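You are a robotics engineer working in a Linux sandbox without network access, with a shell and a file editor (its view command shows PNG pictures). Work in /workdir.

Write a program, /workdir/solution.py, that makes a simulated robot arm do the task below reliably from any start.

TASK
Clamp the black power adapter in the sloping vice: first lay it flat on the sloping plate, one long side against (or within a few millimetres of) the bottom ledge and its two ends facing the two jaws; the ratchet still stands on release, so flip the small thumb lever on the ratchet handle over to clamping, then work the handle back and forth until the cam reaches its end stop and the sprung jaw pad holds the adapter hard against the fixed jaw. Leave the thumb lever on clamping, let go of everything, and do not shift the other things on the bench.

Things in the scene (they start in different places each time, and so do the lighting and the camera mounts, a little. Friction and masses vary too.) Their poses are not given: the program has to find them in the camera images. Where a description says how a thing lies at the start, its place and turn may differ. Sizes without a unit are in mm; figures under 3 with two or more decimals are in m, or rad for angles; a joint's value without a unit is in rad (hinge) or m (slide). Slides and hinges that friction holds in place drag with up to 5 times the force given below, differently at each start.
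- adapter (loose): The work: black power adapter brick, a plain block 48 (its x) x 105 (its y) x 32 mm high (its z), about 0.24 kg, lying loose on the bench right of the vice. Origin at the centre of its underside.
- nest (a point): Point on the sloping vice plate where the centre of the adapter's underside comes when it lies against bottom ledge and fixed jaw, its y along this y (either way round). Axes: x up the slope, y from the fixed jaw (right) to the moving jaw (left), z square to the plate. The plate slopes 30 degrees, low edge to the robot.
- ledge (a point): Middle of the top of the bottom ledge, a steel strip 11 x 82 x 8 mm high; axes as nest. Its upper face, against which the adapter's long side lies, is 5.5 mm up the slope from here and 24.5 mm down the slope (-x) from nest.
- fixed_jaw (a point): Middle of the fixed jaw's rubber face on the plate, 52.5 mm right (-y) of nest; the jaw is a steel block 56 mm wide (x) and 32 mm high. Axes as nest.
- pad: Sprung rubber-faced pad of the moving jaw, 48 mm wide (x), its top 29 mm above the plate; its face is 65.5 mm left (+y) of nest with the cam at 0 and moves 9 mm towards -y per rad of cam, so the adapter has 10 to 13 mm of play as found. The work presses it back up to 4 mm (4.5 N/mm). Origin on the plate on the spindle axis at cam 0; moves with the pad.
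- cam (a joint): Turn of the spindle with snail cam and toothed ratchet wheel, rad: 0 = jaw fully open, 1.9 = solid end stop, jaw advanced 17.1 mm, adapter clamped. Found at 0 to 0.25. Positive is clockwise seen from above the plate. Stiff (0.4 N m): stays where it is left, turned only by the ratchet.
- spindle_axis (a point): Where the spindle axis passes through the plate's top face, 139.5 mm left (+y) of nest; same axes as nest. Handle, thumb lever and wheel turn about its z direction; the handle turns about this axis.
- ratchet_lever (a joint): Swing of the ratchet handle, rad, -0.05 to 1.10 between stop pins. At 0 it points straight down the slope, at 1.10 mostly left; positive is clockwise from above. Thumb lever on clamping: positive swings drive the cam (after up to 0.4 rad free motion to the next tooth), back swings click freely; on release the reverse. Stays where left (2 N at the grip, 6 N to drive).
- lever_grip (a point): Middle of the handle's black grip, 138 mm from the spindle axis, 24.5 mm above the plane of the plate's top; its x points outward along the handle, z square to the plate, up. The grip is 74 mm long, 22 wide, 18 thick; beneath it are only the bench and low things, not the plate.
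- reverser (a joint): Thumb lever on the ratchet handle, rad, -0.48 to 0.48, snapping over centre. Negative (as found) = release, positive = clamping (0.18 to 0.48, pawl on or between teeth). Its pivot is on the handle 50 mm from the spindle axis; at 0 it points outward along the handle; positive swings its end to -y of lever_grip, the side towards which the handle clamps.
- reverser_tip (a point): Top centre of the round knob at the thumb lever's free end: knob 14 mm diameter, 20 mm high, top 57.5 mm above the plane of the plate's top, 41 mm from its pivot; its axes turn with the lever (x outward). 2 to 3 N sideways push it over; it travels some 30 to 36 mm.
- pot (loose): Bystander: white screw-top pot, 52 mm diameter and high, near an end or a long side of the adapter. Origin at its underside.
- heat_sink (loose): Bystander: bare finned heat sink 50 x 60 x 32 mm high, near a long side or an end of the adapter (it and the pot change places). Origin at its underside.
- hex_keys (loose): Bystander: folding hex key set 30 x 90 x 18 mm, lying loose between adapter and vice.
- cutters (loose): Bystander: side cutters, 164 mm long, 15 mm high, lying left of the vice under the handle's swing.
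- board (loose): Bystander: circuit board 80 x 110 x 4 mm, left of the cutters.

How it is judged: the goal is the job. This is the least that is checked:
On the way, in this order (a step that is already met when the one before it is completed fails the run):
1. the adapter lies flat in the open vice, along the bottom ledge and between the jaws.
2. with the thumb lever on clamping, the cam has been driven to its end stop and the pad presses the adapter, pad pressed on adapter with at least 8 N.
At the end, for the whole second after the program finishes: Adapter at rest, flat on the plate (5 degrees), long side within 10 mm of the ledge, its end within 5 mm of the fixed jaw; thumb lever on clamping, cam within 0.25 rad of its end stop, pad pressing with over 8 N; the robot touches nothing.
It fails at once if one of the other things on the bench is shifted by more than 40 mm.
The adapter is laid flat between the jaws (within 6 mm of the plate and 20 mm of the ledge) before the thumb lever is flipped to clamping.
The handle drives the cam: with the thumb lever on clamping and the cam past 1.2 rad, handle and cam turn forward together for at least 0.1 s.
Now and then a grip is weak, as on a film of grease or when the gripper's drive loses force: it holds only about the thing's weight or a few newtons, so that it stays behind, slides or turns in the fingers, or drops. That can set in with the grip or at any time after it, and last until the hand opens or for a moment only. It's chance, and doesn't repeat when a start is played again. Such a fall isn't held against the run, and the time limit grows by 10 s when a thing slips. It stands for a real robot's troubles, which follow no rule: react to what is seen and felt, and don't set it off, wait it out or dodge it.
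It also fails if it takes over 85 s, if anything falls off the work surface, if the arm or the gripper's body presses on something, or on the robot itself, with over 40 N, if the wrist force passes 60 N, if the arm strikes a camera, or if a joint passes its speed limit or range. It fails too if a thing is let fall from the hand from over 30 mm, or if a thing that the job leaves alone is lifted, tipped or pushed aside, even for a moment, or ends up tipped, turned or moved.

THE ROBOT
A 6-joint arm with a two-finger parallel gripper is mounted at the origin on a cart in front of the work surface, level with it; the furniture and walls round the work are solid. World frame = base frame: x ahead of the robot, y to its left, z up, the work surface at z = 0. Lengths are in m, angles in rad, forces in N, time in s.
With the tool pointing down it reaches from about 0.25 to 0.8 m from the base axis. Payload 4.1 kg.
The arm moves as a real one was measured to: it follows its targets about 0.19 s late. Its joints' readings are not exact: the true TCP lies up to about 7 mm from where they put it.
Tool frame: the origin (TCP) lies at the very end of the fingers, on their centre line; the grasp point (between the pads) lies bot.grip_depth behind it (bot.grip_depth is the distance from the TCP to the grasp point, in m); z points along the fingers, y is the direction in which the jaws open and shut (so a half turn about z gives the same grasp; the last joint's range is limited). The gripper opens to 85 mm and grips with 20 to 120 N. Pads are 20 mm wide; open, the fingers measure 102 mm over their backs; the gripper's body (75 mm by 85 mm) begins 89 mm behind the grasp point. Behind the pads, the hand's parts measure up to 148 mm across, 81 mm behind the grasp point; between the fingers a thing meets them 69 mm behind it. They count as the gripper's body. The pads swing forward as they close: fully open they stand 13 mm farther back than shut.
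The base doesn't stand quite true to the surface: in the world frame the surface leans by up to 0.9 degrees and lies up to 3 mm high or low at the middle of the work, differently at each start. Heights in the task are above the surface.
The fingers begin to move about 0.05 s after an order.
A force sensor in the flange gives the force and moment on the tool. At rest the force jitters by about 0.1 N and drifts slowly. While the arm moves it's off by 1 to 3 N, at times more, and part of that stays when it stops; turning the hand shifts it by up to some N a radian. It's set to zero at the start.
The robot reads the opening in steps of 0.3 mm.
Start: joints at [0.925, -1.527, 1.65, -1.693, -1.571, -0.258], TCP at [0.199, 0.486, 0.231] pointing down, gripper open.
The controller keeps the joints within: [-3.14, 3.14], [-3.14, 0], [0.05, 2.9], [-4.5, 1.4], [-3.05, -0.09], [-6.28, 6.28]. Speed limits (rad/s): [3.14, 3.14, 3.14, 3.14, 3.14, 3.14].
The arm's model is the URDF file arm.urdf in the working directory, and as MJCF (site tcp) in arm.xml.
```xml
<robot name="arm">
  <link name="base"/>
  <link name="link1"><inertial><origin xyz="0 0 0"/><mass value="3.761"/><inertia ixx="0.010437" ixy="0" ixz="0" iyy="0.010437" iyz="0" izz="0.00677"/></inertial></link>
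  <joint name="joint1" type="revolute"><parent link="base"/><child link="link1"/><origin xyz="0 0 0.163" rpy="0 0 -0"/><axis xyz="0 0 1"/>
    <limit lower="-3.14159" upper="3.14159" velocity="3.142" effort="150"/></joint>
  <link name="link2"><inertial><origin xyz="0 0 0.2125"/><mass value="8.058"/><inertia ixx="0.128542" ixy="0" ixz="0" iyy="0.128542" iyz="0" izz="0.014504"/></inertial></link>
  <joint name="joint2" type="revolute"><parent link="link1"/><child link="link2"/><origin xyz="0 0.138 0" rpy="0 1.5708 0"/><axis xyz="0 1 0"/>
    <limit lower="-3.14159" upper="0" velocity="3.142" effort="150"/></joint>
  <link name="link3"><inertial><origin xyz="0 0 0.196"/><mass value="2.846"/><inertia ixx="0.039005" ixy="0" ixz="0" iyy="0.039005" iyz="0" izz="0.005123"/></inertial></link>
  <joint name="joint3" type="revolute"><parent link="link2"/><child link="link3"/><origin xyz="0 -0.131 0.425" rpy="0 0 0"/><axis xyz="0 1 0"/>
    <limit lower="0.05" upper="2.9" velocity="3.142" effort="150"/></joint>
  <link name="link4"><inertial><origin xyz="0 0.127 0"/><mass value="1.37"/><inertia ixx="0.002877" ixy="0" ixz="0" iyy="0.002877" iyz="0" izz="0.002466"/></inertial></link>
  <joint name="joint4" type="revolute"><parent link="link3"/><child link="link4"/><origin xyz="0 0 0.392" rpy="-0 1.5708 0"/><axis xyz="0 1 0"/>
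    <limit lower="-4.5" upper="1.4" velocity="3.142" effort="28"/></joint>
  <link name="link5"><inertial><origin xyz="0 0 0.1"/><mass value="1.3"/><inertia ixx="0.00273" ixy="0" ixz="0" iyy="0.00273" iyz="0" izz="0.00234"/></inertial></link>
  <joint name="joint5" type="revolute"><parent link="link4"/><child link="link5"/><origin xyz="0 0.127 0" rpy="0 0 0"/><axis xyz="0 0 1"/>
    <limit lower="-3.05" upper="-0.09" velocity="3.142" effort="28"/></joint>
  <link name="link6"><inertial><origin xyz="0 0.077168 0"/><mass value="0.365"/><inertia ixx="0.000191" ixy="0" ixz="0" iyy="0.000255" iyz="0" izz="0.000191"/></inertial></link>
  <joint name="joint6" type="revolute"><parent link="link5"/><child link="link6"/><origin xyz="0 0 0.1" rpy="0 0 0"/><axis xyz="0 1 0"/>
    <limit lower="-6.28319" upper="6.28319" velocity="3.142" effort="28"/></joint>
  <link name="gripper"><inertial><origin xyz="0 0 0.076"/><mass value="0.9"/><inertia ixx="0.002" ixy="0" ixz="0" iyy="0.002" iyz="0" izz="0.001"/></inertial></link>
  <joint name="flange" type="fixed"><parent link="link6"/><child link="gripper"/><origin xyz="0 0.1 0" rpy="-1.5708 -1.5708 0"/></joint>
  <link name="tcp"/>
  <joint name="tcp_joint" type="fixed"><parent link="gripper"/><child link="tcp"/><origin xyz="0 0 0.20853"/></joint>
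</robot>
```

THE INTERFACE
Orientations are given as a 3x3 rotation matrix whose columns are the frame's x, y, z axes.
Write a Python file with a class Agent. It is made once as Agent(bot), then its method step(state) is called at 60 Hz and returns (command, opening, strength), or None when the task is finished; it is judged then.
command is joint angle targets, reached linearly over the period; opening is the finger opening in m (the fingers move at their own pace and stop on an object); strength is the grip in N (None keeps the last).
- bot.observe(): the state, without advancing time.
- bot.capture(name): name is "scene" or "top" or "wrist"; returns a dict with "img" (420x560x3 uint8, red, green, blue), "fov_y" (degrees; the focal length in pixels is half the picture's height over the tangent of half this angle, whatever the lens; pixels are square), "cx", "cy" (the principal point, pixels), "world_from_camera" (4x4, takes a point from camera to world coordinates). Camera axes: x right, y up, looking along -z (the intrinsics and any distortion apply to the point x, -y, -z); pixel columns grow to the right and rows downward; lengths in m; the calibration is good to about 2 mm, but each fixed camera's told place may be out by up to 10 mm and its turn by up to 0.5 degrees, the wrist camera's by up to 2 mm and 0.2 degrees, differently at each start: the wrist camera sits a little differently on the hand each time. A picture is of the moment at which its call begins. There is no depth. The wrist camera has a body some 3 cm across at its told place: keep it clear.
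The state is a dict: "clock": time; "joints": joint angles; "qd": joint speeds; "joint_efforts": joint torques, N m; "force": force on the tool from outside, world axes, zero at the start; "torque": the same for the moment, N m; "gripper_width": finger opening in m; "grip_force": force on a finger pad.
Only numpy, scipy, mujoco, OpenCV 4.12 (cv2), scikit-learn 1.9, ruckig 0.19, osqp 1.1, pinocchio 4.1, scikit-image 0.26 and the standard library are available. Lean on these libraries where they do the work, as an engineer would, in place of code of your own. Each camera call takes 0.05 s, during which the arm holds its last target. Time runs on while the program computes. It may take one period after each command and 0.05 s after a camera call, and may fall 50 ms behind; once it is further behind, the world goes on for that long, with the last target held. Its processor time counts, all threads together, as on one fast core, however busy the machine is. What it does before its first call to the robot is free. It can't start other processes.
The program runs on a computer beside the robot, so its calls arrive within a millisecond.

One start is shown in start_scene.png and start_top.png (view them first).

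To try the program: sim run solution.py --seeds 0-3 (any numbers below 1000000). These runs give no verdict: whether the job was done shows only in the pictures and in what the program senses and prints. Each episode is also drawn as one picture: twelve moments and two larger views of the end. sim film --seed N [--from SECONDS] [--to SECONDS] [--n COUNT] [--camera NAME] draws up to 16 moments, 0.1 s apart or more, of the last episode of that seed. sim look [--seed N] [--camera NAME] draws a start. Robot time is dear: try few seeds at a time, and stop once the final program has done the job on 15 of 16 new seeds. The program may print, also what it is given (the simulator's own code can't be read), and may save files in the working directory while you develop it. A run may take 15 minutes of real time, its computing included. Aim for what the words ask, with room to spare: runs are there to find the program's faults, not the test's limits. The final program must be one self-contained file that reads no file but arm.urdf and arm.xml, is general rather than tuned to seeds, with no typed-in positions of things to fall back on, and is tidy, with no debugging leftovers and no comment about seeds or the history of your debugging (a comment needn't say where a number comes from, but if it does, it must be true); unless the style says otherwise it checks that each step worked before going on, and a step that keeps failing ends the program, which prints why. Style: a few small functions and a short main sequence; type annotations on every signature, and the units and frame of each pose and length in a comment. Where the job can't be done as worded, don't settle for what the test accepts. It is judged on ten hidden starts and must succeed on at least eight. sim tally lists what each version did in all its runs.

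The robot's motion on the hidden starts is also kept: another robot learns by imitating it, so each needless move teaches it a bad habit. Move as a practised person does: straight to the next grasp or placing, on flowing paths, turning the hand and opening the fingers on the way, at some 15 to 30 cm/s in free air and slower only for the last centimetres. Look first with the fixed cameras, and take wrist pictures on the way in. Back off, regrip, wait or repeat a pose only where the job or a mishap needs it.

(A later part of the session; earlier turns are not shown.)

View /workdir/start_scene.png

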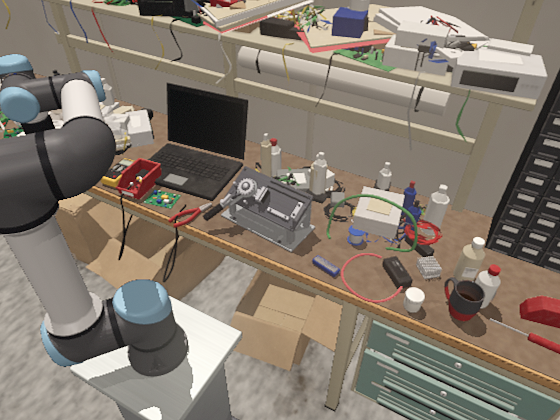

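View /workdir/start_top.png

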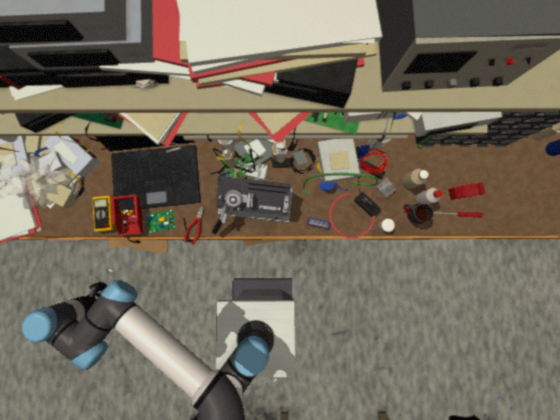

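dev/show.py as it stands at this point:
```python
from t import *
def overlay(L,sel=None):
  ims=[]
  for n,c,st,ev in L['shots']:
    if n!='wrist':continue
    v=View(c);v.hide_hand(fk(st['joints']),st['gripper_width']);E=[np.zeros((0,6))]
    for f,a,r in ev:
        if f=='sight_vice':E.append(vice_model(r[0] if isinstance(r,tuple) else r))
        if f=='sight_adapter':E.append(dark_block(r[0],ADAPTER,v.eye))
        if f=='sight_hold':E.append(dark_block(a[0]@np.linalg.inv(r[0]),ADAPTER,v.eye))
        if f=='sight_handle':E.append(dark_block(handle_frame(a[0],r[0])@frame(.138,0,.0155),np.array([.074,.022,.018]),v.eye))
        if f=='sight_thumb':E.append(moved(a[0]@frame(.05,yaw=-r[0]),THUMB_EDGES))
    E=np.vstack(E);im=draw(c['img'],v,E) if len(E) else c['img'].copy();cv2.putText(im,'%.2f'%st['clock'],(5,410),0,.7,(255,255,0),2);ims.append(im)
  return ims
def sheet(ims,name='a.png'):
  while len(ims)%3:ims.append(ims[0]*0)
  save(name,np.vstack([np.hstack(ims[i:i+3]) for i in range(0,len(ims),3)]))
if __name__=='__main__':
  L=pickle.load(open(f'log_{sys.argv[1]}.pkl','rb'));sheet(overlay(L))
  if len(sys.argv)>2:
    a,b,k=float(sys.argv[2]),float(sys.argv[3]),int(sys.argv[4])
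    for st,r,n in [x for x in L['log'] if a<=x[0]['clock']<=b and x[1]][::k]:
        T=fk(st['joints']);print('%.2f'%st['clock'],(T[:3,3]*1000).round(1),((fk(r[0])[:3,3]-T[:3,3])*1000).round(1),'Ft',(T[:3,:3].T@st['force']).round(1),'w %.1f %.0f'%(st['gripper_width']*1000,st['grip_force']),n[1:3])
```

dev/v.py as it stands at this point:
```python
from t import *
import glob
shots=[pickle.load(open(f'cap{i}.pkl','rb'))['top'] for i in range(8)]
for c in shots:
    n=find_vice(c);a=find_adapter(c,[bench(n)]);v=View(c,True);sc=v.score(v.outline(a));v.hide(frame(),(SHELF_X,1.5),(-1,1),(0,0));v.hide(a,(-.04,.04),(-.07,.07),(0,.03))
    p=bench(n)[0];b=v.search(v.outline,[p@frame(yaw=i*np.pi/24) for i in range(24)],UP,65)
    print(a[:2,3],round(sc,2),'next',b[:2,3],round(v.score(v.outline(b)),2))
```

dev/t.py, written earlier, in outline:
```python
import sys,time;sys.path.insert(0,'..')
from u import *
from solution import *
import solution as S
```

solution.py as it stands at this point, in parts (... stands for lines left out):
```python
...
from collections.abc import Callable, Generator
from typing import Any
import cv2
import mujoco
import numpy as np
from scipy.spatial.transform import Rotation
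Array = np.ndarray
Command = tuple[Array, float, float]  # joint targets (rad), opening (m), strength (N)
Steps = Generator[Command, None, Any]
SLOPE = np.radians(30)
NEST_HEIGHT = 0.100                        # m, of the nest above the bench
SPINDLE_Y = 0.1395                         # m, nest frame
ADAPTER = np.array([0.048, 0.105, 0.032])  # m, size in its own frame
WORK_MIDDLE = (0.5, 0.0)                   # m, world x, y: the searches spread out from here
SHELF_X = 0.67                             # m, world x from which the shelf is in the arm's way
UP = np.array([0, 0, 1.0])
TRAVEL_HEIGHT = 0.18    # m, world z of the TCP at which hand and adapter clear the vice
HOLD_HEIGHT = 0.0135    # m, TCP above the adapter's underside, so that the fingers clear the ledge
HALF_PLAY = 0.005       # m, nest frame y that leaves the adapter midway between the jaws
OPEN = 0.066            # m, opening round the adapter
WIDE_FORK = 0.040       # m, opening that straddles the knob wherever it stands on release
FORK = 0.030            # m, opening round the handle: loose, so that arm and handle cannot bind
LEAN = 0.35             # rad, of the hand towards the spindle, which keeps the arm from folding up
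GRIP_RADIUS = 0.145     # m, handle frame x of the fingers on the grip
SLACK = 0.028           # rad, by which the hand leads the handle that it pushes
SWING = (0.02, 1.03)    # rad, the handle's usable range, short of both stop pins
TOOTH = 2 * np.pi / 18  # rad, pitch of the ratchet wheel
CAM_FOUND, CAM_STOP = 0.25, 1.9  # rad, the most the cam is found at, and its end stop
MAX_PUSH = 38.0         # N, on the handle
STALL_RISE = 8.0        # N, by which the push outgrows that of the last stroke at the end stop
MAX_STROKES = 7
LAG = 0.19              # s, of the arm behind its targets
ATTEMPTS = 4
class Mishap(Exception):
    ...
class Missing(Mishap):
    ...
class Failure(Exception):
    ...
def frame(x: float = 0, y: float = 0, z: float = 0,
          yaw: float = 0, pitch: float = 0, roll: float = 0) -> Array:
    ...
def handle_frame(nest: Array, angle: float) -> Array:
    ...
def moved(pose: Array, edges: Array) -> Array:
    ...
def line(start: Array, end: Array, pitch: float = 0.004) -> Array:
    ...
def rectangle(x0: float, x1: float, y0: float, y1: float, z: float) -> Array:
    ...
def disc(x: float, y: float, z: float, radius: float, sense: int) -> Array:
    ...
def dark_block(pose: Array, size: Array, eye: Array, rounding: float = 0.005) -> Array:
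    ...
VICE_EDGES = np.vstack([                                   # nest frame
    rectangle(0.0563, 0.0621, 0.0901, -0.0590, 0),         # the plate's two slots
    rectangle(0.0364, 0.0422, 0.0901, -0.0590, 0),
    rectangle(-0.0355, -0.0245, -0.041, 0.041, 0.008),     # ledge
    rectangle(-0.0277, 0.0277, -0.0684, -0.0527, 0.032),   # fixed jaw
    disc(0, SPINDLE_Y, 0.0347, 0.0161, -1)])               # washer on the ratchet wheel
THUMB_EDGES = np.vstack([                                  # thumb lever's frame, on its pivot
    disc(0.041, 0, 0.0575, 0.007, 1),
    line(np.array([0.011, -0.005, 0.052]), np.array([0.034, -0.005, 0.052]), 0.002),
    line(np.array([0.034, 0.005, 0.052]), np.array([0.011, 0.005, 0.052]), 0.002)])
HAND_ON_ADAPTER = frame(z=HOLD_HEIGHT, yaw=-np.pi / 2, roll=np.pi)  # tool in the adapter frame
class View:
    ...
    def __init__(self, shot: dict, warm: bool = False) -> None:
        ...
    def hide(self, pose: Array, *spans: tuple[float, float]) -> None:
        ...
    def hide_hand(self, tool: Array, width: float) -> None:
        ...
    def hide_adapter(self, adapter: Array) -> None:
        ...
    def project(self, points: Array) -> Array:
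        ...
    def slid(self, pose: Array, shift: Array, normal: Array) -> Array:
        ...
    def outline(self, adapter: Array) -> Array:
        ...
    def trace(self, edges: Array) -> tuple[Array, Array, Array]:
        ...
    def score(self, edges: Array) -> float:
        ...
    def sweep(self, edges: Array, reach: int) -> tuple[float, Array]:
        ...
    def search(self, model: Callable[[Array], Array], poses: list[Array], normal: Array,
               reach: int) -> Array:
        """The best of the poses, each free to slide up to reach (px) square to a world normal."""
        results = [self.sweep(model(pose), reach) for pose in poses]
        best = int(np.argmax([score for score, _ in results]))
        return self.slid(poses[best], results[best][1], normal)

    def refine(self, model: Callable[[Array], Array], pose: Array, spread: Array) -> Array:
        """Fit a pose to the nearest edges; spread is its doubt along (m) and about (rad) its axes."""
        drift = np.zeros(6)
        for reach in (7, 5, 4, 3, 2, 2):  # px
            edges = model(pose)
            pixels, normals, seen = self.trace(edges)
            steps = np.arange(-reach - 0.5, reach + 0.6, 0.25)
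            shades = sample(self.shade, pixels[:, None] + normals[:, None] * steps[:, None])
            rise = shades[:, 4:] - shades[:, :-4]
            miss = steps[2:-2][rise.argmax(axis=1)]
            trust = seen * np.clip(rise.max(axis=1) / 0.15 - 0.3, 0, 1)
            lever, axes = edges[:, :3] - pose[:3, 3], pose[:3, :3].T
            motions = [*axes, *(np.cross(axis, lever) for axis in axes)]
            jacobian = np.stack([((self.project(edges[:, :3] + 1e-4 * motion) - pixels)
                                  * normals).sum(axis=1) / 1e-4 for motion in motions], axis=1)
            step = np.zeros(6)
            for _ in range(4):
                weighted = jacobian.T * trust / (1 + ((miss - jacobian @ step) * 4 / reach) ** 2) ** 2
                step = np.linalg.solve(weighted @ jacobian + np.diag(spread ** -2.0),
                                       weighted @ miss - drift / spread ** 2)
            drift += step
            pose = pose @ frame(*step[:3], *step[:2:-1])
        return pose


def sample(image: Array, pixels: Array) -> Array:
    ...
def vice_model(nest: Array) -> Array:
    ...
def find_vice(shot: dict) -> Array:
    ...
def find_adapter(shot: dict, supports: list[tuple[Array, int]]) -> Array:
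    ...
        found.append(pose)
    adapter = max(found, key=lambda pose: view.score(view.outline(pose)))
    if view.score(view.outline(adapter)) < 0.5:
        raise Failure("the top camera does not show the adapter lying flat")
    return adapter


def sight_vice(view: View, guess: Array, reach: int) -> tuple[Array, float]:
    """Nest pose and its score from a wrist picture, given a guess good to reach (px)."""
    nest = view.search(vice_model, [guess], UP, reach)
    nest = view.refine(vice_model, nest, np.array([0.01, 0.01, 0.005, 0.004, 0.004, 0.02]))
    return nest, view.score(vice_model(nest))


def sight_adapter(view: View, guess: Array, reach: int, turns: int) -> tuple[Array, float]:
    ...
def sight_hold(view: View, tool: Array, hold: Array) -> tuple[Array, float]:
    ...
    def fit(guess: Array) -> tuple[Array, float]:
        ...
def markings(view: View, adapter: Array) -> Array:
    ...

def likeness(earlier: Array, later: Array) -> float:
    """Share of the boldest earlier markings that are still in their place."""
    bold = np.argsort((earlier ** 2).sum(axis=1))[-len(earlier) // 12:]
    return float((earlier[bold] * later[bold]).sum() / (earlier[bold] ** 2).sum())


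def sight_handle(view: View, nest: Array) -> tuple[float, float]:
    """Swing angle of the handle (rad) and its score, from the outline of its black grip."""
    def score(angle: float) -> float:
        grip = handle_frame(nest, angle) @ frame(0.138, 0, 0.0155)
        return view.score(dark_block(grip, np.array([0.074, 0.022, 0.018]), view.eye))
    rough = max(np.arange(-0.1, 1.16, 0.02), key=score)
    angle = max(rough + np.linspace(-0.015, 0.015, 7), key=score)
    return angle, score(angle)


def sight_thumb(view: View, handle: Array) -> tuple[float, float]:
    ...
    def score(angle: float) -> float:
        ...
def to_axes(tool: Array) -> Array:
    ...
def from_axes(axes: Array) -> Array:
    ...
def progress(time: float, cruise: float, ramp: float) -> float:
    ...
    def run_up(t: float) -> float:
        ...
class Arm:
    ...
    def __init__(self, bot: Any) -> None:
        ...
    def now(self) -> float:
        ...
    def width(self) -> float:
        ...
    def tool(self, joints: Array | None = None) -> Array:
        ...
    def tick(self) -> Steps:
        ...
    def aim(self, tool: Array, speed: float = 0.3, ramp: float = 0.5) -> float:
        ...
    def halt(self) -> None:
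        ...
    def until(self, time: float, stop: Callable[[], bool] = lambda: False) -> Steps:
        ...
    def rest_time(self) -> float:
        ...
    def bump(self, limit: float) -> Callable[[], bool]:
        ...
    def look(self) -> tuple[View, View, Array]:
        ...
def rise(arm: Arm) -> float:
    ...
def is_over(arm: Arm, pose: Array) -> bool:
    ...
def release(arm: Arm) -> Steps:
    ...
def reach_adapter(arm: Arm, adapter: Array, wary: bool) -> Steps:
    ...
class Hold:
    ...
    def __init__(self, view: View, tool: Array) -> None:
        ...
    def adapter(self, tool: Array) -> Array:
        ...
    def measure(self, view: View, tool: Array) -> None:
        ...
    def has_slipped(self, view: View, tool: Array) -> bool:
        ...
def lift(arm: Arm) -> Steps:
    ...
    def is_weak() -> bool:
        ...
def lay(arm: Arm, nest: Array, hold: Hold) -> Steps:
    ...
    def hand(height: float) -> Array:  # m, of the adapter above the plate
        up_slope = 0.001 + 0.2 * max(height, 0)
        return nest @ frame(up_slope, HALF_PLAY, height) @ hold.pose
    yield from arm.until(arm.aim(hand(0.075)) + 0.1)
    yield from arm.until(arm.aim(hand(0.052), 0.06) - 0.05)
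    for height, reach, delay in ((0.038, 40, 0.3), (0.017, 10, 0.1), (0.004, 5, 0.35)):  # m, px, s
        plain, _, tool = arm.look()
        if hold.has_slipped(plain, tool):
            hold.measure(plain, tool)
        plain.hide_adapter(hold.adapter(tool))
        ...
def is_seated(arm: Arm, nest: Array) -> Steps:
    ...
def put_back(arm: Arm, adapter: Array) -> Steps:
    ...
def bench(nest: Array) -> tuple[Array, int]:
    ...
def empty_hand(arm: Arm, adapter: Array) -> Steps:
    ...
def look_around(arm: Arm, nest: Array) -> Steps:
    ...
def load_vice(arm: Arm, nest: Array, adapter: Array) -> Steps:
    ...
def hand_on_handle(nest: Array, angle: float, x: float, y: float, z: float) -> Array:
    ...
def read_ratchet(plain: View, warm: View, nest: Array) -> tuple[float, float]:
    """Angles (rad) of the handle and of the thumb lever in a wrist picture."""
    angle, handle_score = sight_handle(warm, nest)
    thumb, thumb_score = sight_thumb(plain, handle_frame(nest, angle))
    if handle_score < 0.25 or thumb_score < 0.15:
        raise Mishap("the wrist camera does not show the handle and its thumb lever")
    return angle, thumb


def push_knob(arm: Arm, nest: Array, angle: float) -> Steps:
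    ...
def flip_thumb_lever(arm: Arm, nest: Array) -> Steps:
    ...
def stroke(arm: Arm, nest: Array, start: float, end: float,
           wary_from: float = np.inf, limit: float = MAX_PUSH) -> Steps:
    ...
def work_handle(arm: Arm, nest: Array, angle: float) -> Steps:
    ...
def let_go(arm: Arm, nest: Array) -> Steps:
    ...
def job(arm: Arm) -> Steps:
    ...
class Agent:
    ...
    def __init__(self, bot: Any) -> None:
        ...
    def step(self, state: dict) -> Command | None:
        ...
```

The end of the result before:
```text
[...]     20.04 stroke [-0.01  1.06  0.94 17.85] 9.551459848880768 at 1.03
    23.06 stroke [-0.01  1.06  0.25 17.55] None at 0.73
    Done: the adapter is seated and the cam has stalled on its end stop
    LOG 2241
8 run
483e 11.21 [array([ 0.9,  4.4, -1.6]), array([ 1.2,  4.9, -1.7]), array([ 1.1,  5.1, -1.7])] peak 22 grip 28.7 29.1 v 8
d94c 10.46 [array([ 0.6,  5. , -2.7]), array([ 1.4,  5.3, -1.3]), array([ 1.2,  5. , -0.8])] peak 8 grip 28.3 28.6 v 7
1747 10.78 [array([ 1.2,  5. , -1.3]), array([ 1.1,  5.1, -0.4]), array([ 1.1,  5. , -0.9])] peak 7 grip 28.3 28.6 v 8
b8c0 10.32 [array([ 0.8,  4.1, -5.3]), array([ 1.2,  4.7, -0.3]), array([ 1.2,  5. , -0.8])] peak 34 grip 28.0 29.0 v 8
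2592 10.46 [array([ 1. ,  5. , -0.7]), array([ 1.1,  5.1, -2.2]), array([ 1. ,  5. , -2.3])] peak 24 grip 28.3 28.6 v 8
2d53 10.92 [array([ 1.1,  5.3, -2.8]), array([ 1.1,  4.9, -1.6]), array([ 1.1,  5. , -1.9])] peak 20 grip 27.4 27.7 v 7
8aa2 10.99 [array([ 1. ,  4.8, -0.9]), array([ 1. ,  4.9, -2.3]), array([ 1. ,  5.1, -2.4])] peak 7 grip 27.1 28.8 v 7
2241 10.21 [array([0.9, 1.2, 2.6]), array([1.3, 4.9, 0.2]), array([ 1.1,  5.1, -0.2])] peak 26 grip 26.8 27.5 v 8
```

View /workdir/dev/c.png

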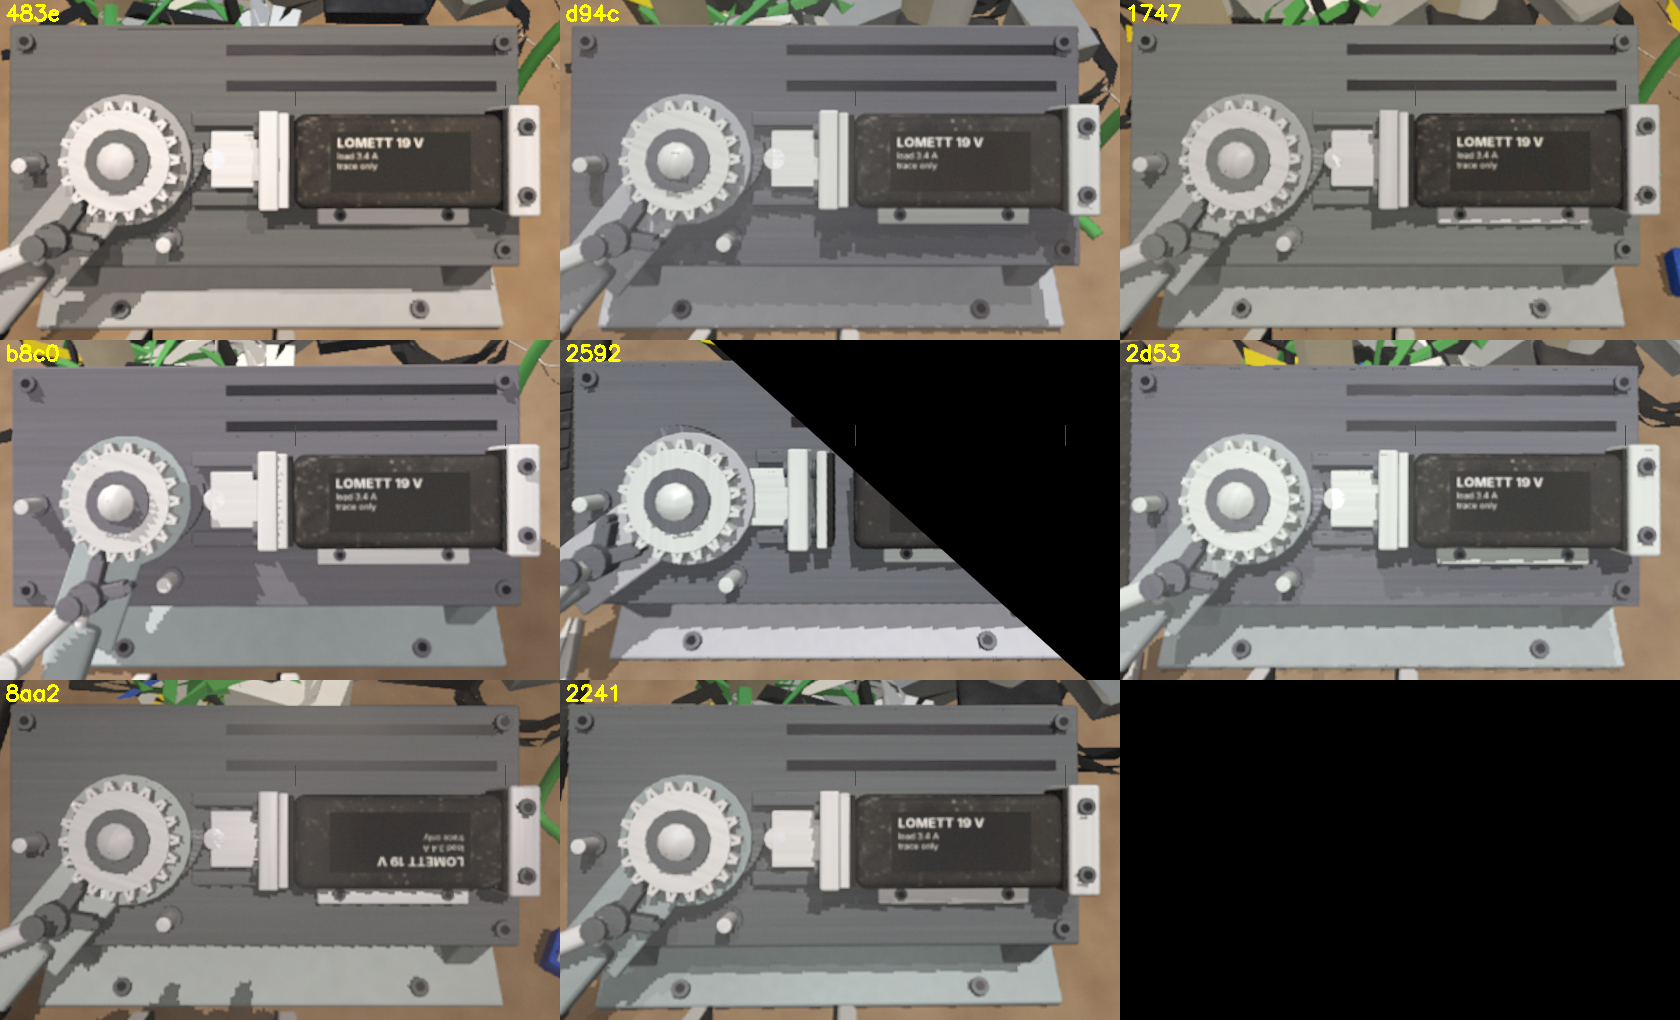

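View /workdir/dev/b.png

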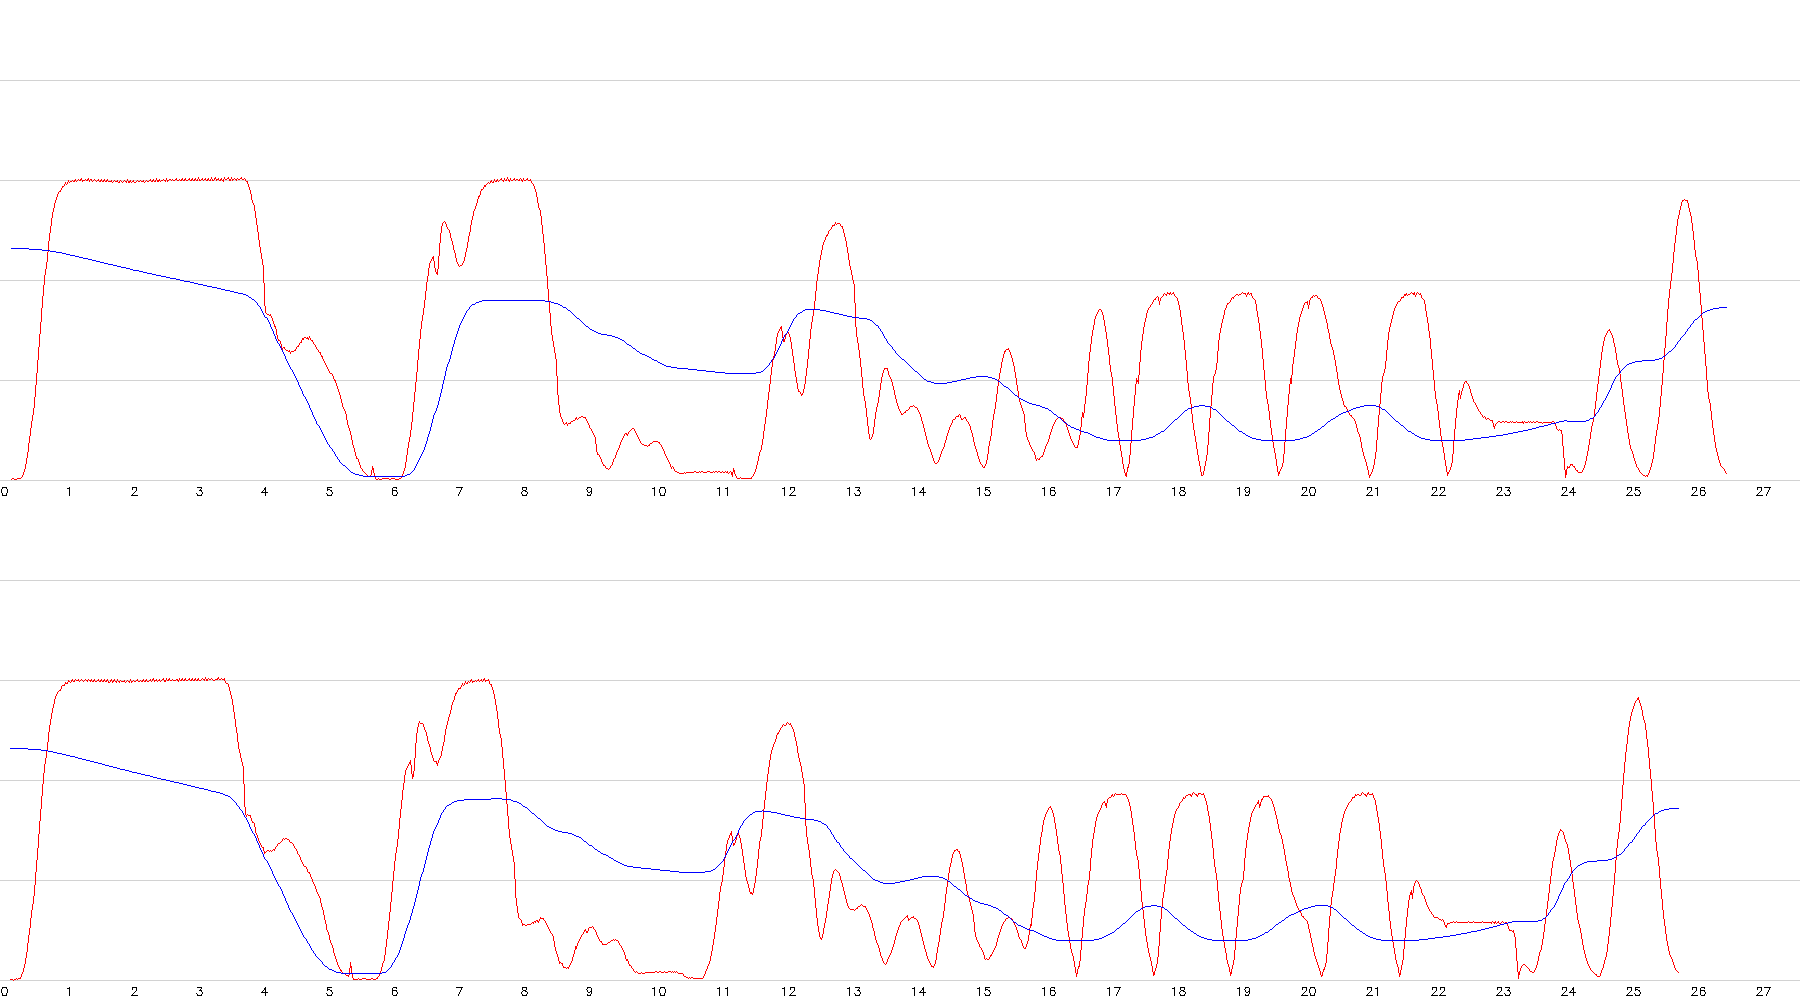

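```bash
cd /workdir/dev; cat > v.py <<'E'
from show import *
o=lambda i:overlay(pickle.load(open(f'log_{i}.pkl','rb')))
a,b,c=o('2592'),o('b8c0'),o('2241')
sheet([a[-1],b[0],b[1],b[3],b[7],b[8],c[0],c[1],c[3],c[7],c[8],a[-2]])
E
python v.py
```

View /workdir/dev/a.png

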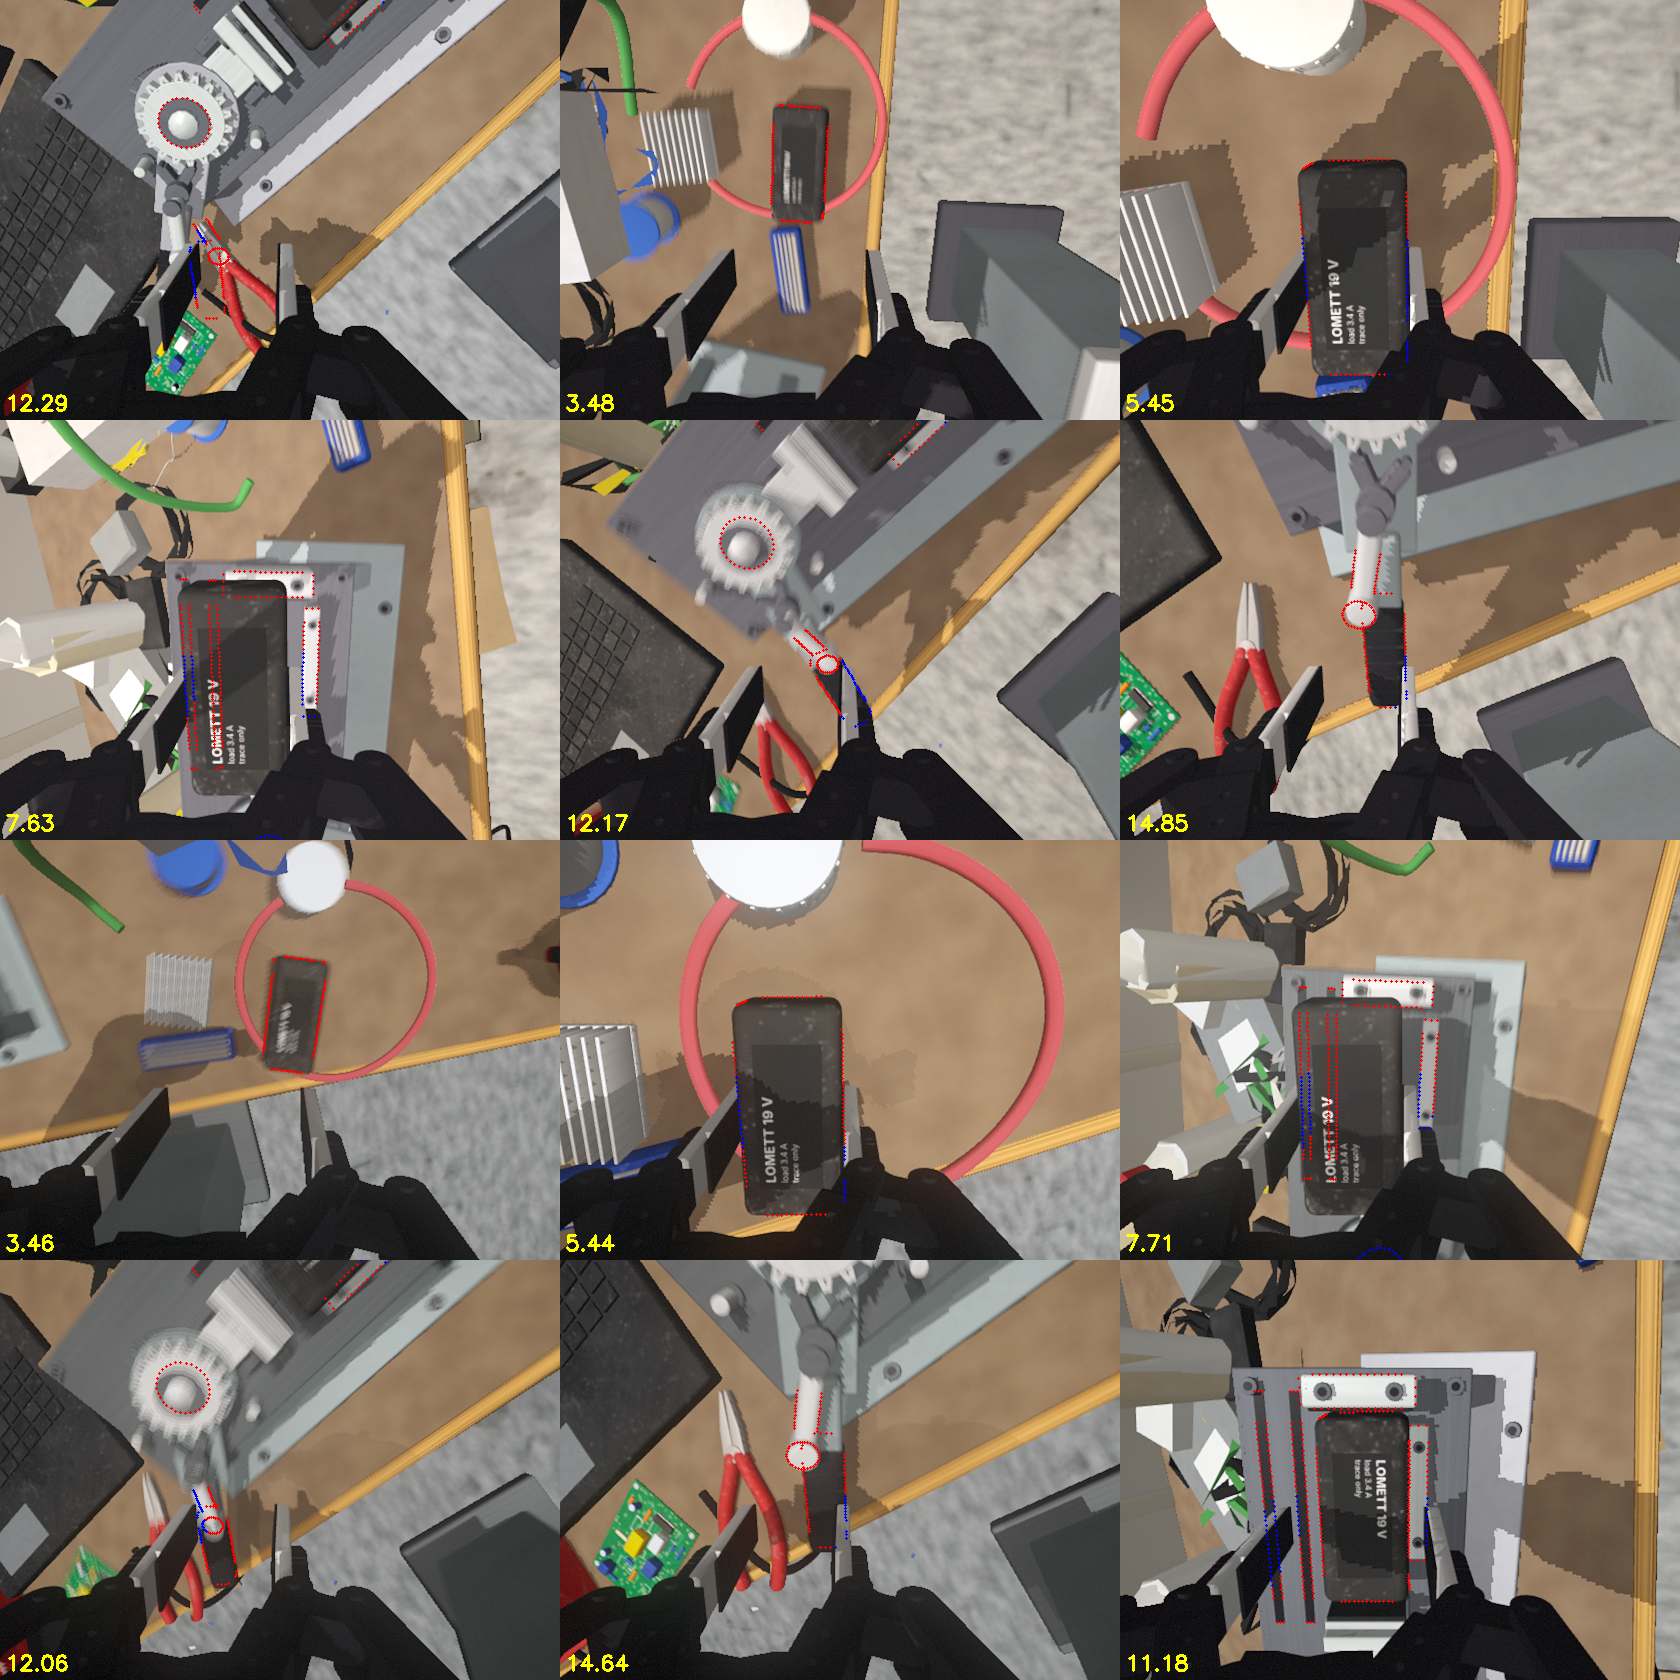

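```bash
cd /workdir; cp solution.py dev/old.py; python - <<'E'
s=open('solution.py').read()
def rep(a,b):
    global s
    assert a in s,a
    s=s.replace(a,b)
def between(a,b,new):
    global s
    i=s.index(a);j=s.index(b,i);s=s[:i]+new+s[j:]
rep('''    def refine(self''','''    def nearest_edges(self, pixels: Array, normals: Array, reach: int) -> tuple[Array, Array]:
        """Distance (px) along each normal to the boldest edge within reach (px), and its contrast."""
        steps = np.arange(-reach - 2.5, reach + 2.6, 0.25)
        shades = sample(self.shade, pixels[:, None] + normals[:, None] * steps[:, None])
        rise = (shades[:, 4:] - shades[:, :-4])[:, 8:-8]
        boldest = steps[10:-10][rise.argmax(axis=1)]
        # Blur spreads light evenly, not its logarithm, so the edge's middle is sought in the light.
        between = steps[1:] - 0.125
        gain = np.diff(np.exp(shades)).clip(1e-6) * (abs(between - boldest[:, None]) < 2)
        return (gain * between).sum(axis=1) / gain.sum(axis=1), rise.max(axis=1)

    def refine(self''')
between("            steps = np.arange(-reach - 0.5","            lever, axes",'''            miss, contrast = self.nearest_edges(pixels, normals, reach)
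            trust = seen * np.clip(contrast / 0.15 - 0.3, 0, 1)
''')
open('solution.py','w').write(s)
E
cd dev; cat > ev.py <<'E'
from t import *
import glob,old
for fn in sorted(glob.glob('log_*.pkl')):
  L=pickle.load(open(fn,'rb'));o=[]
  for Mo in (old,S):
    def view(sh,w):
        v=Mo.View(sh[1],w);v.hide_hand(fk(sh[2]['joints']),sh[2]['gripper_width']);return v
    sh=L['shots'];a=Mo.sight_adapter(view(sh[1],1),sh[1][3][0][1][0],50,0)[0]
    T=fk(sh[2][2]['joints']);h=Mo.sight_hold(view(sh[2],0),T,HAND_ON_ADAPTER)[0]
    o.append('%5.1f'%((np.linalg.inv(T@np.linalg.inv(h))@a)[2,3]*1000))
    try:
      i=max(k for k,(st,r,n) in enumerate(L['log']) if any(x.startswith('lay') for x in n) and not any(x.startswith('release') for x in n));st=L['log'][i+1][0]
      v=[s for s in sh if s[2] and s[2]['clock']<st['clock'] and any(e[0]=='sight_vice' for e in s[3])][-1];V=view(v,0);V.hide_adapter(fk(v[2]['joints'])@np.linalg.inv(h));n=Mo.sight_vice(V,v[3][-1][2][0],5)[0]
      o.append('touch %5.1f'%((np.linalg.inv(n)@fk(st['joints'])@np.linalg.inv(h))[2,3]*1000))
      v=[s for s in sh if any(e[0]=='sight_handle' for e in s[3])][0];V=view(v,0);V.hide_adapter(n@frame(y=.005));m=Mo.sight_vice(V,n,20)[0];o.append(((np.linalg.inv(n)@m@frame(y=SPINDLE_Y))[:3,3]*1000-[0,139.5,0]).round(1))
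    except Exception as e:pass
    o.append('|')
  n=find_vice(sh[0][1]);v=View(sh[0][1],True);A=np.arange(-.1,1.16,.02);sc=np.array([v.score(dark_block(handle_frame(n,x)@frame(.138,0,.0155),np.array([.074,.022,.018]),v.eye)) for x in A]);k=sc.argmax()
  print(fn[4:8],*o,'top %.2f %.2f next %.2f'%(A[k],sc[k],sc[abs(A-A[k])>.15].max()),['%.2f'%r[0] for s in sh for f,a,r in s[3] if f=='sight_handle'][:1])
E
python ev.py
```

```text
1747  -2.9 touch  -0.9 [-1.9  1.5  1.4] |  -0.5 touch  -0.2 [-2.   1.4  1.7] | top 0.36 0.72 next 0.04 ['0.34']
180f  -2.4 touch   0.1 [-1.   0.7  0.8] |  -0.6 touch   4.2 [0.4 1.9 1.1] | top 0.42 0.77 next 0.11 ['0.40']
2241  -9.4 touch  -0.3 [-1.9  3.   0.7] |  -8.6 touch   0.0 [-2.7  4.2 -0.2] | top 0.68 0.70 next 0.06 ['0.69']
2592  -3.6 touch  -2.2 [-0.9  2.4 -5.3] |  -1.1 touch  -2.0 [-0.8  2.  -4.9] | top 0.96 0.77 next 0.07 ['0.74']
2d53  -3.3 touch  -1.8 [ 0.2  1.3 -3.1] |  -1.7 touch  -1.0 [-0.   0.7 -1.7] | top 0.42 0.69 next 0.13 ['0.39']
3864  -2.0 touch  -0.7 [-2.2  1.7  1.5] |   1.4 touch  -0.4 [-2.2  1.8  2.1] | top 0.56 0.76 next 0.21 ['0.59']
4135  -4.4 touch  29.5 [-0.7  1.9 -2.3] |  -2.2 touch  30.3 [-0.9  1.4 -1.2] | top 0.40 0.60 next 0.06 ['0.39']
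483e  -5.8 touch  -1.7 [-2.1  2.1 -1.2] |  -2.6 touch  -0.7 [-2.6  2.2 -0.2] | top 0.54 0.65 next 0.04 ['0.55']
5f30  -2.8 touch  38.7 |  -1.0 touch  39.3 | top 0.72 0.76 next 0.25 []
8aa2  -3.1 touch   1.0 [-2.1  1.9 -4.3] |  -2.0 touch   2.3 [-2.   1.7 -2.9] | top 0.86 0.76 next 0.26 ['0.86']
b8c0  -7.5 touch  -0.8 [-1.7 -0.5 -0. ] |  -3.8 touch   0.5 [-1.5 -0.6  0.7] | top 0.30 0.77 next 0.18 ['0.30']
c5fa  -2.6 |  -0.6 | top 0.08 0.64 next 0.15 []
d8a4  -3.6 touch   3.6 [-2.7  1.9  1.7] |  -1.6 touch   5.0 [-2.2  1.4  3.5] | top 0.74 0.73 next 0.09 ['0.78']
d94c  -4.0 touch  -0.8 [-0.4  1.4 -0.7] |  -2.4 touch   0.0 [-1.1  2.7 -2.7] | top 0.58 0.75 next 0.17 ['0.57']
ea73  -4.7 touch  -1.3 [-2.5  1.4 -1.1] |  -2.7 touch   0.1 [-2.6  1.1  0.7] | top 0.66 0.79 next 0.31 ['0.65']
fd35  -3.6 |  -1.8 | top 0.96 0.71 next 0.09 []
```

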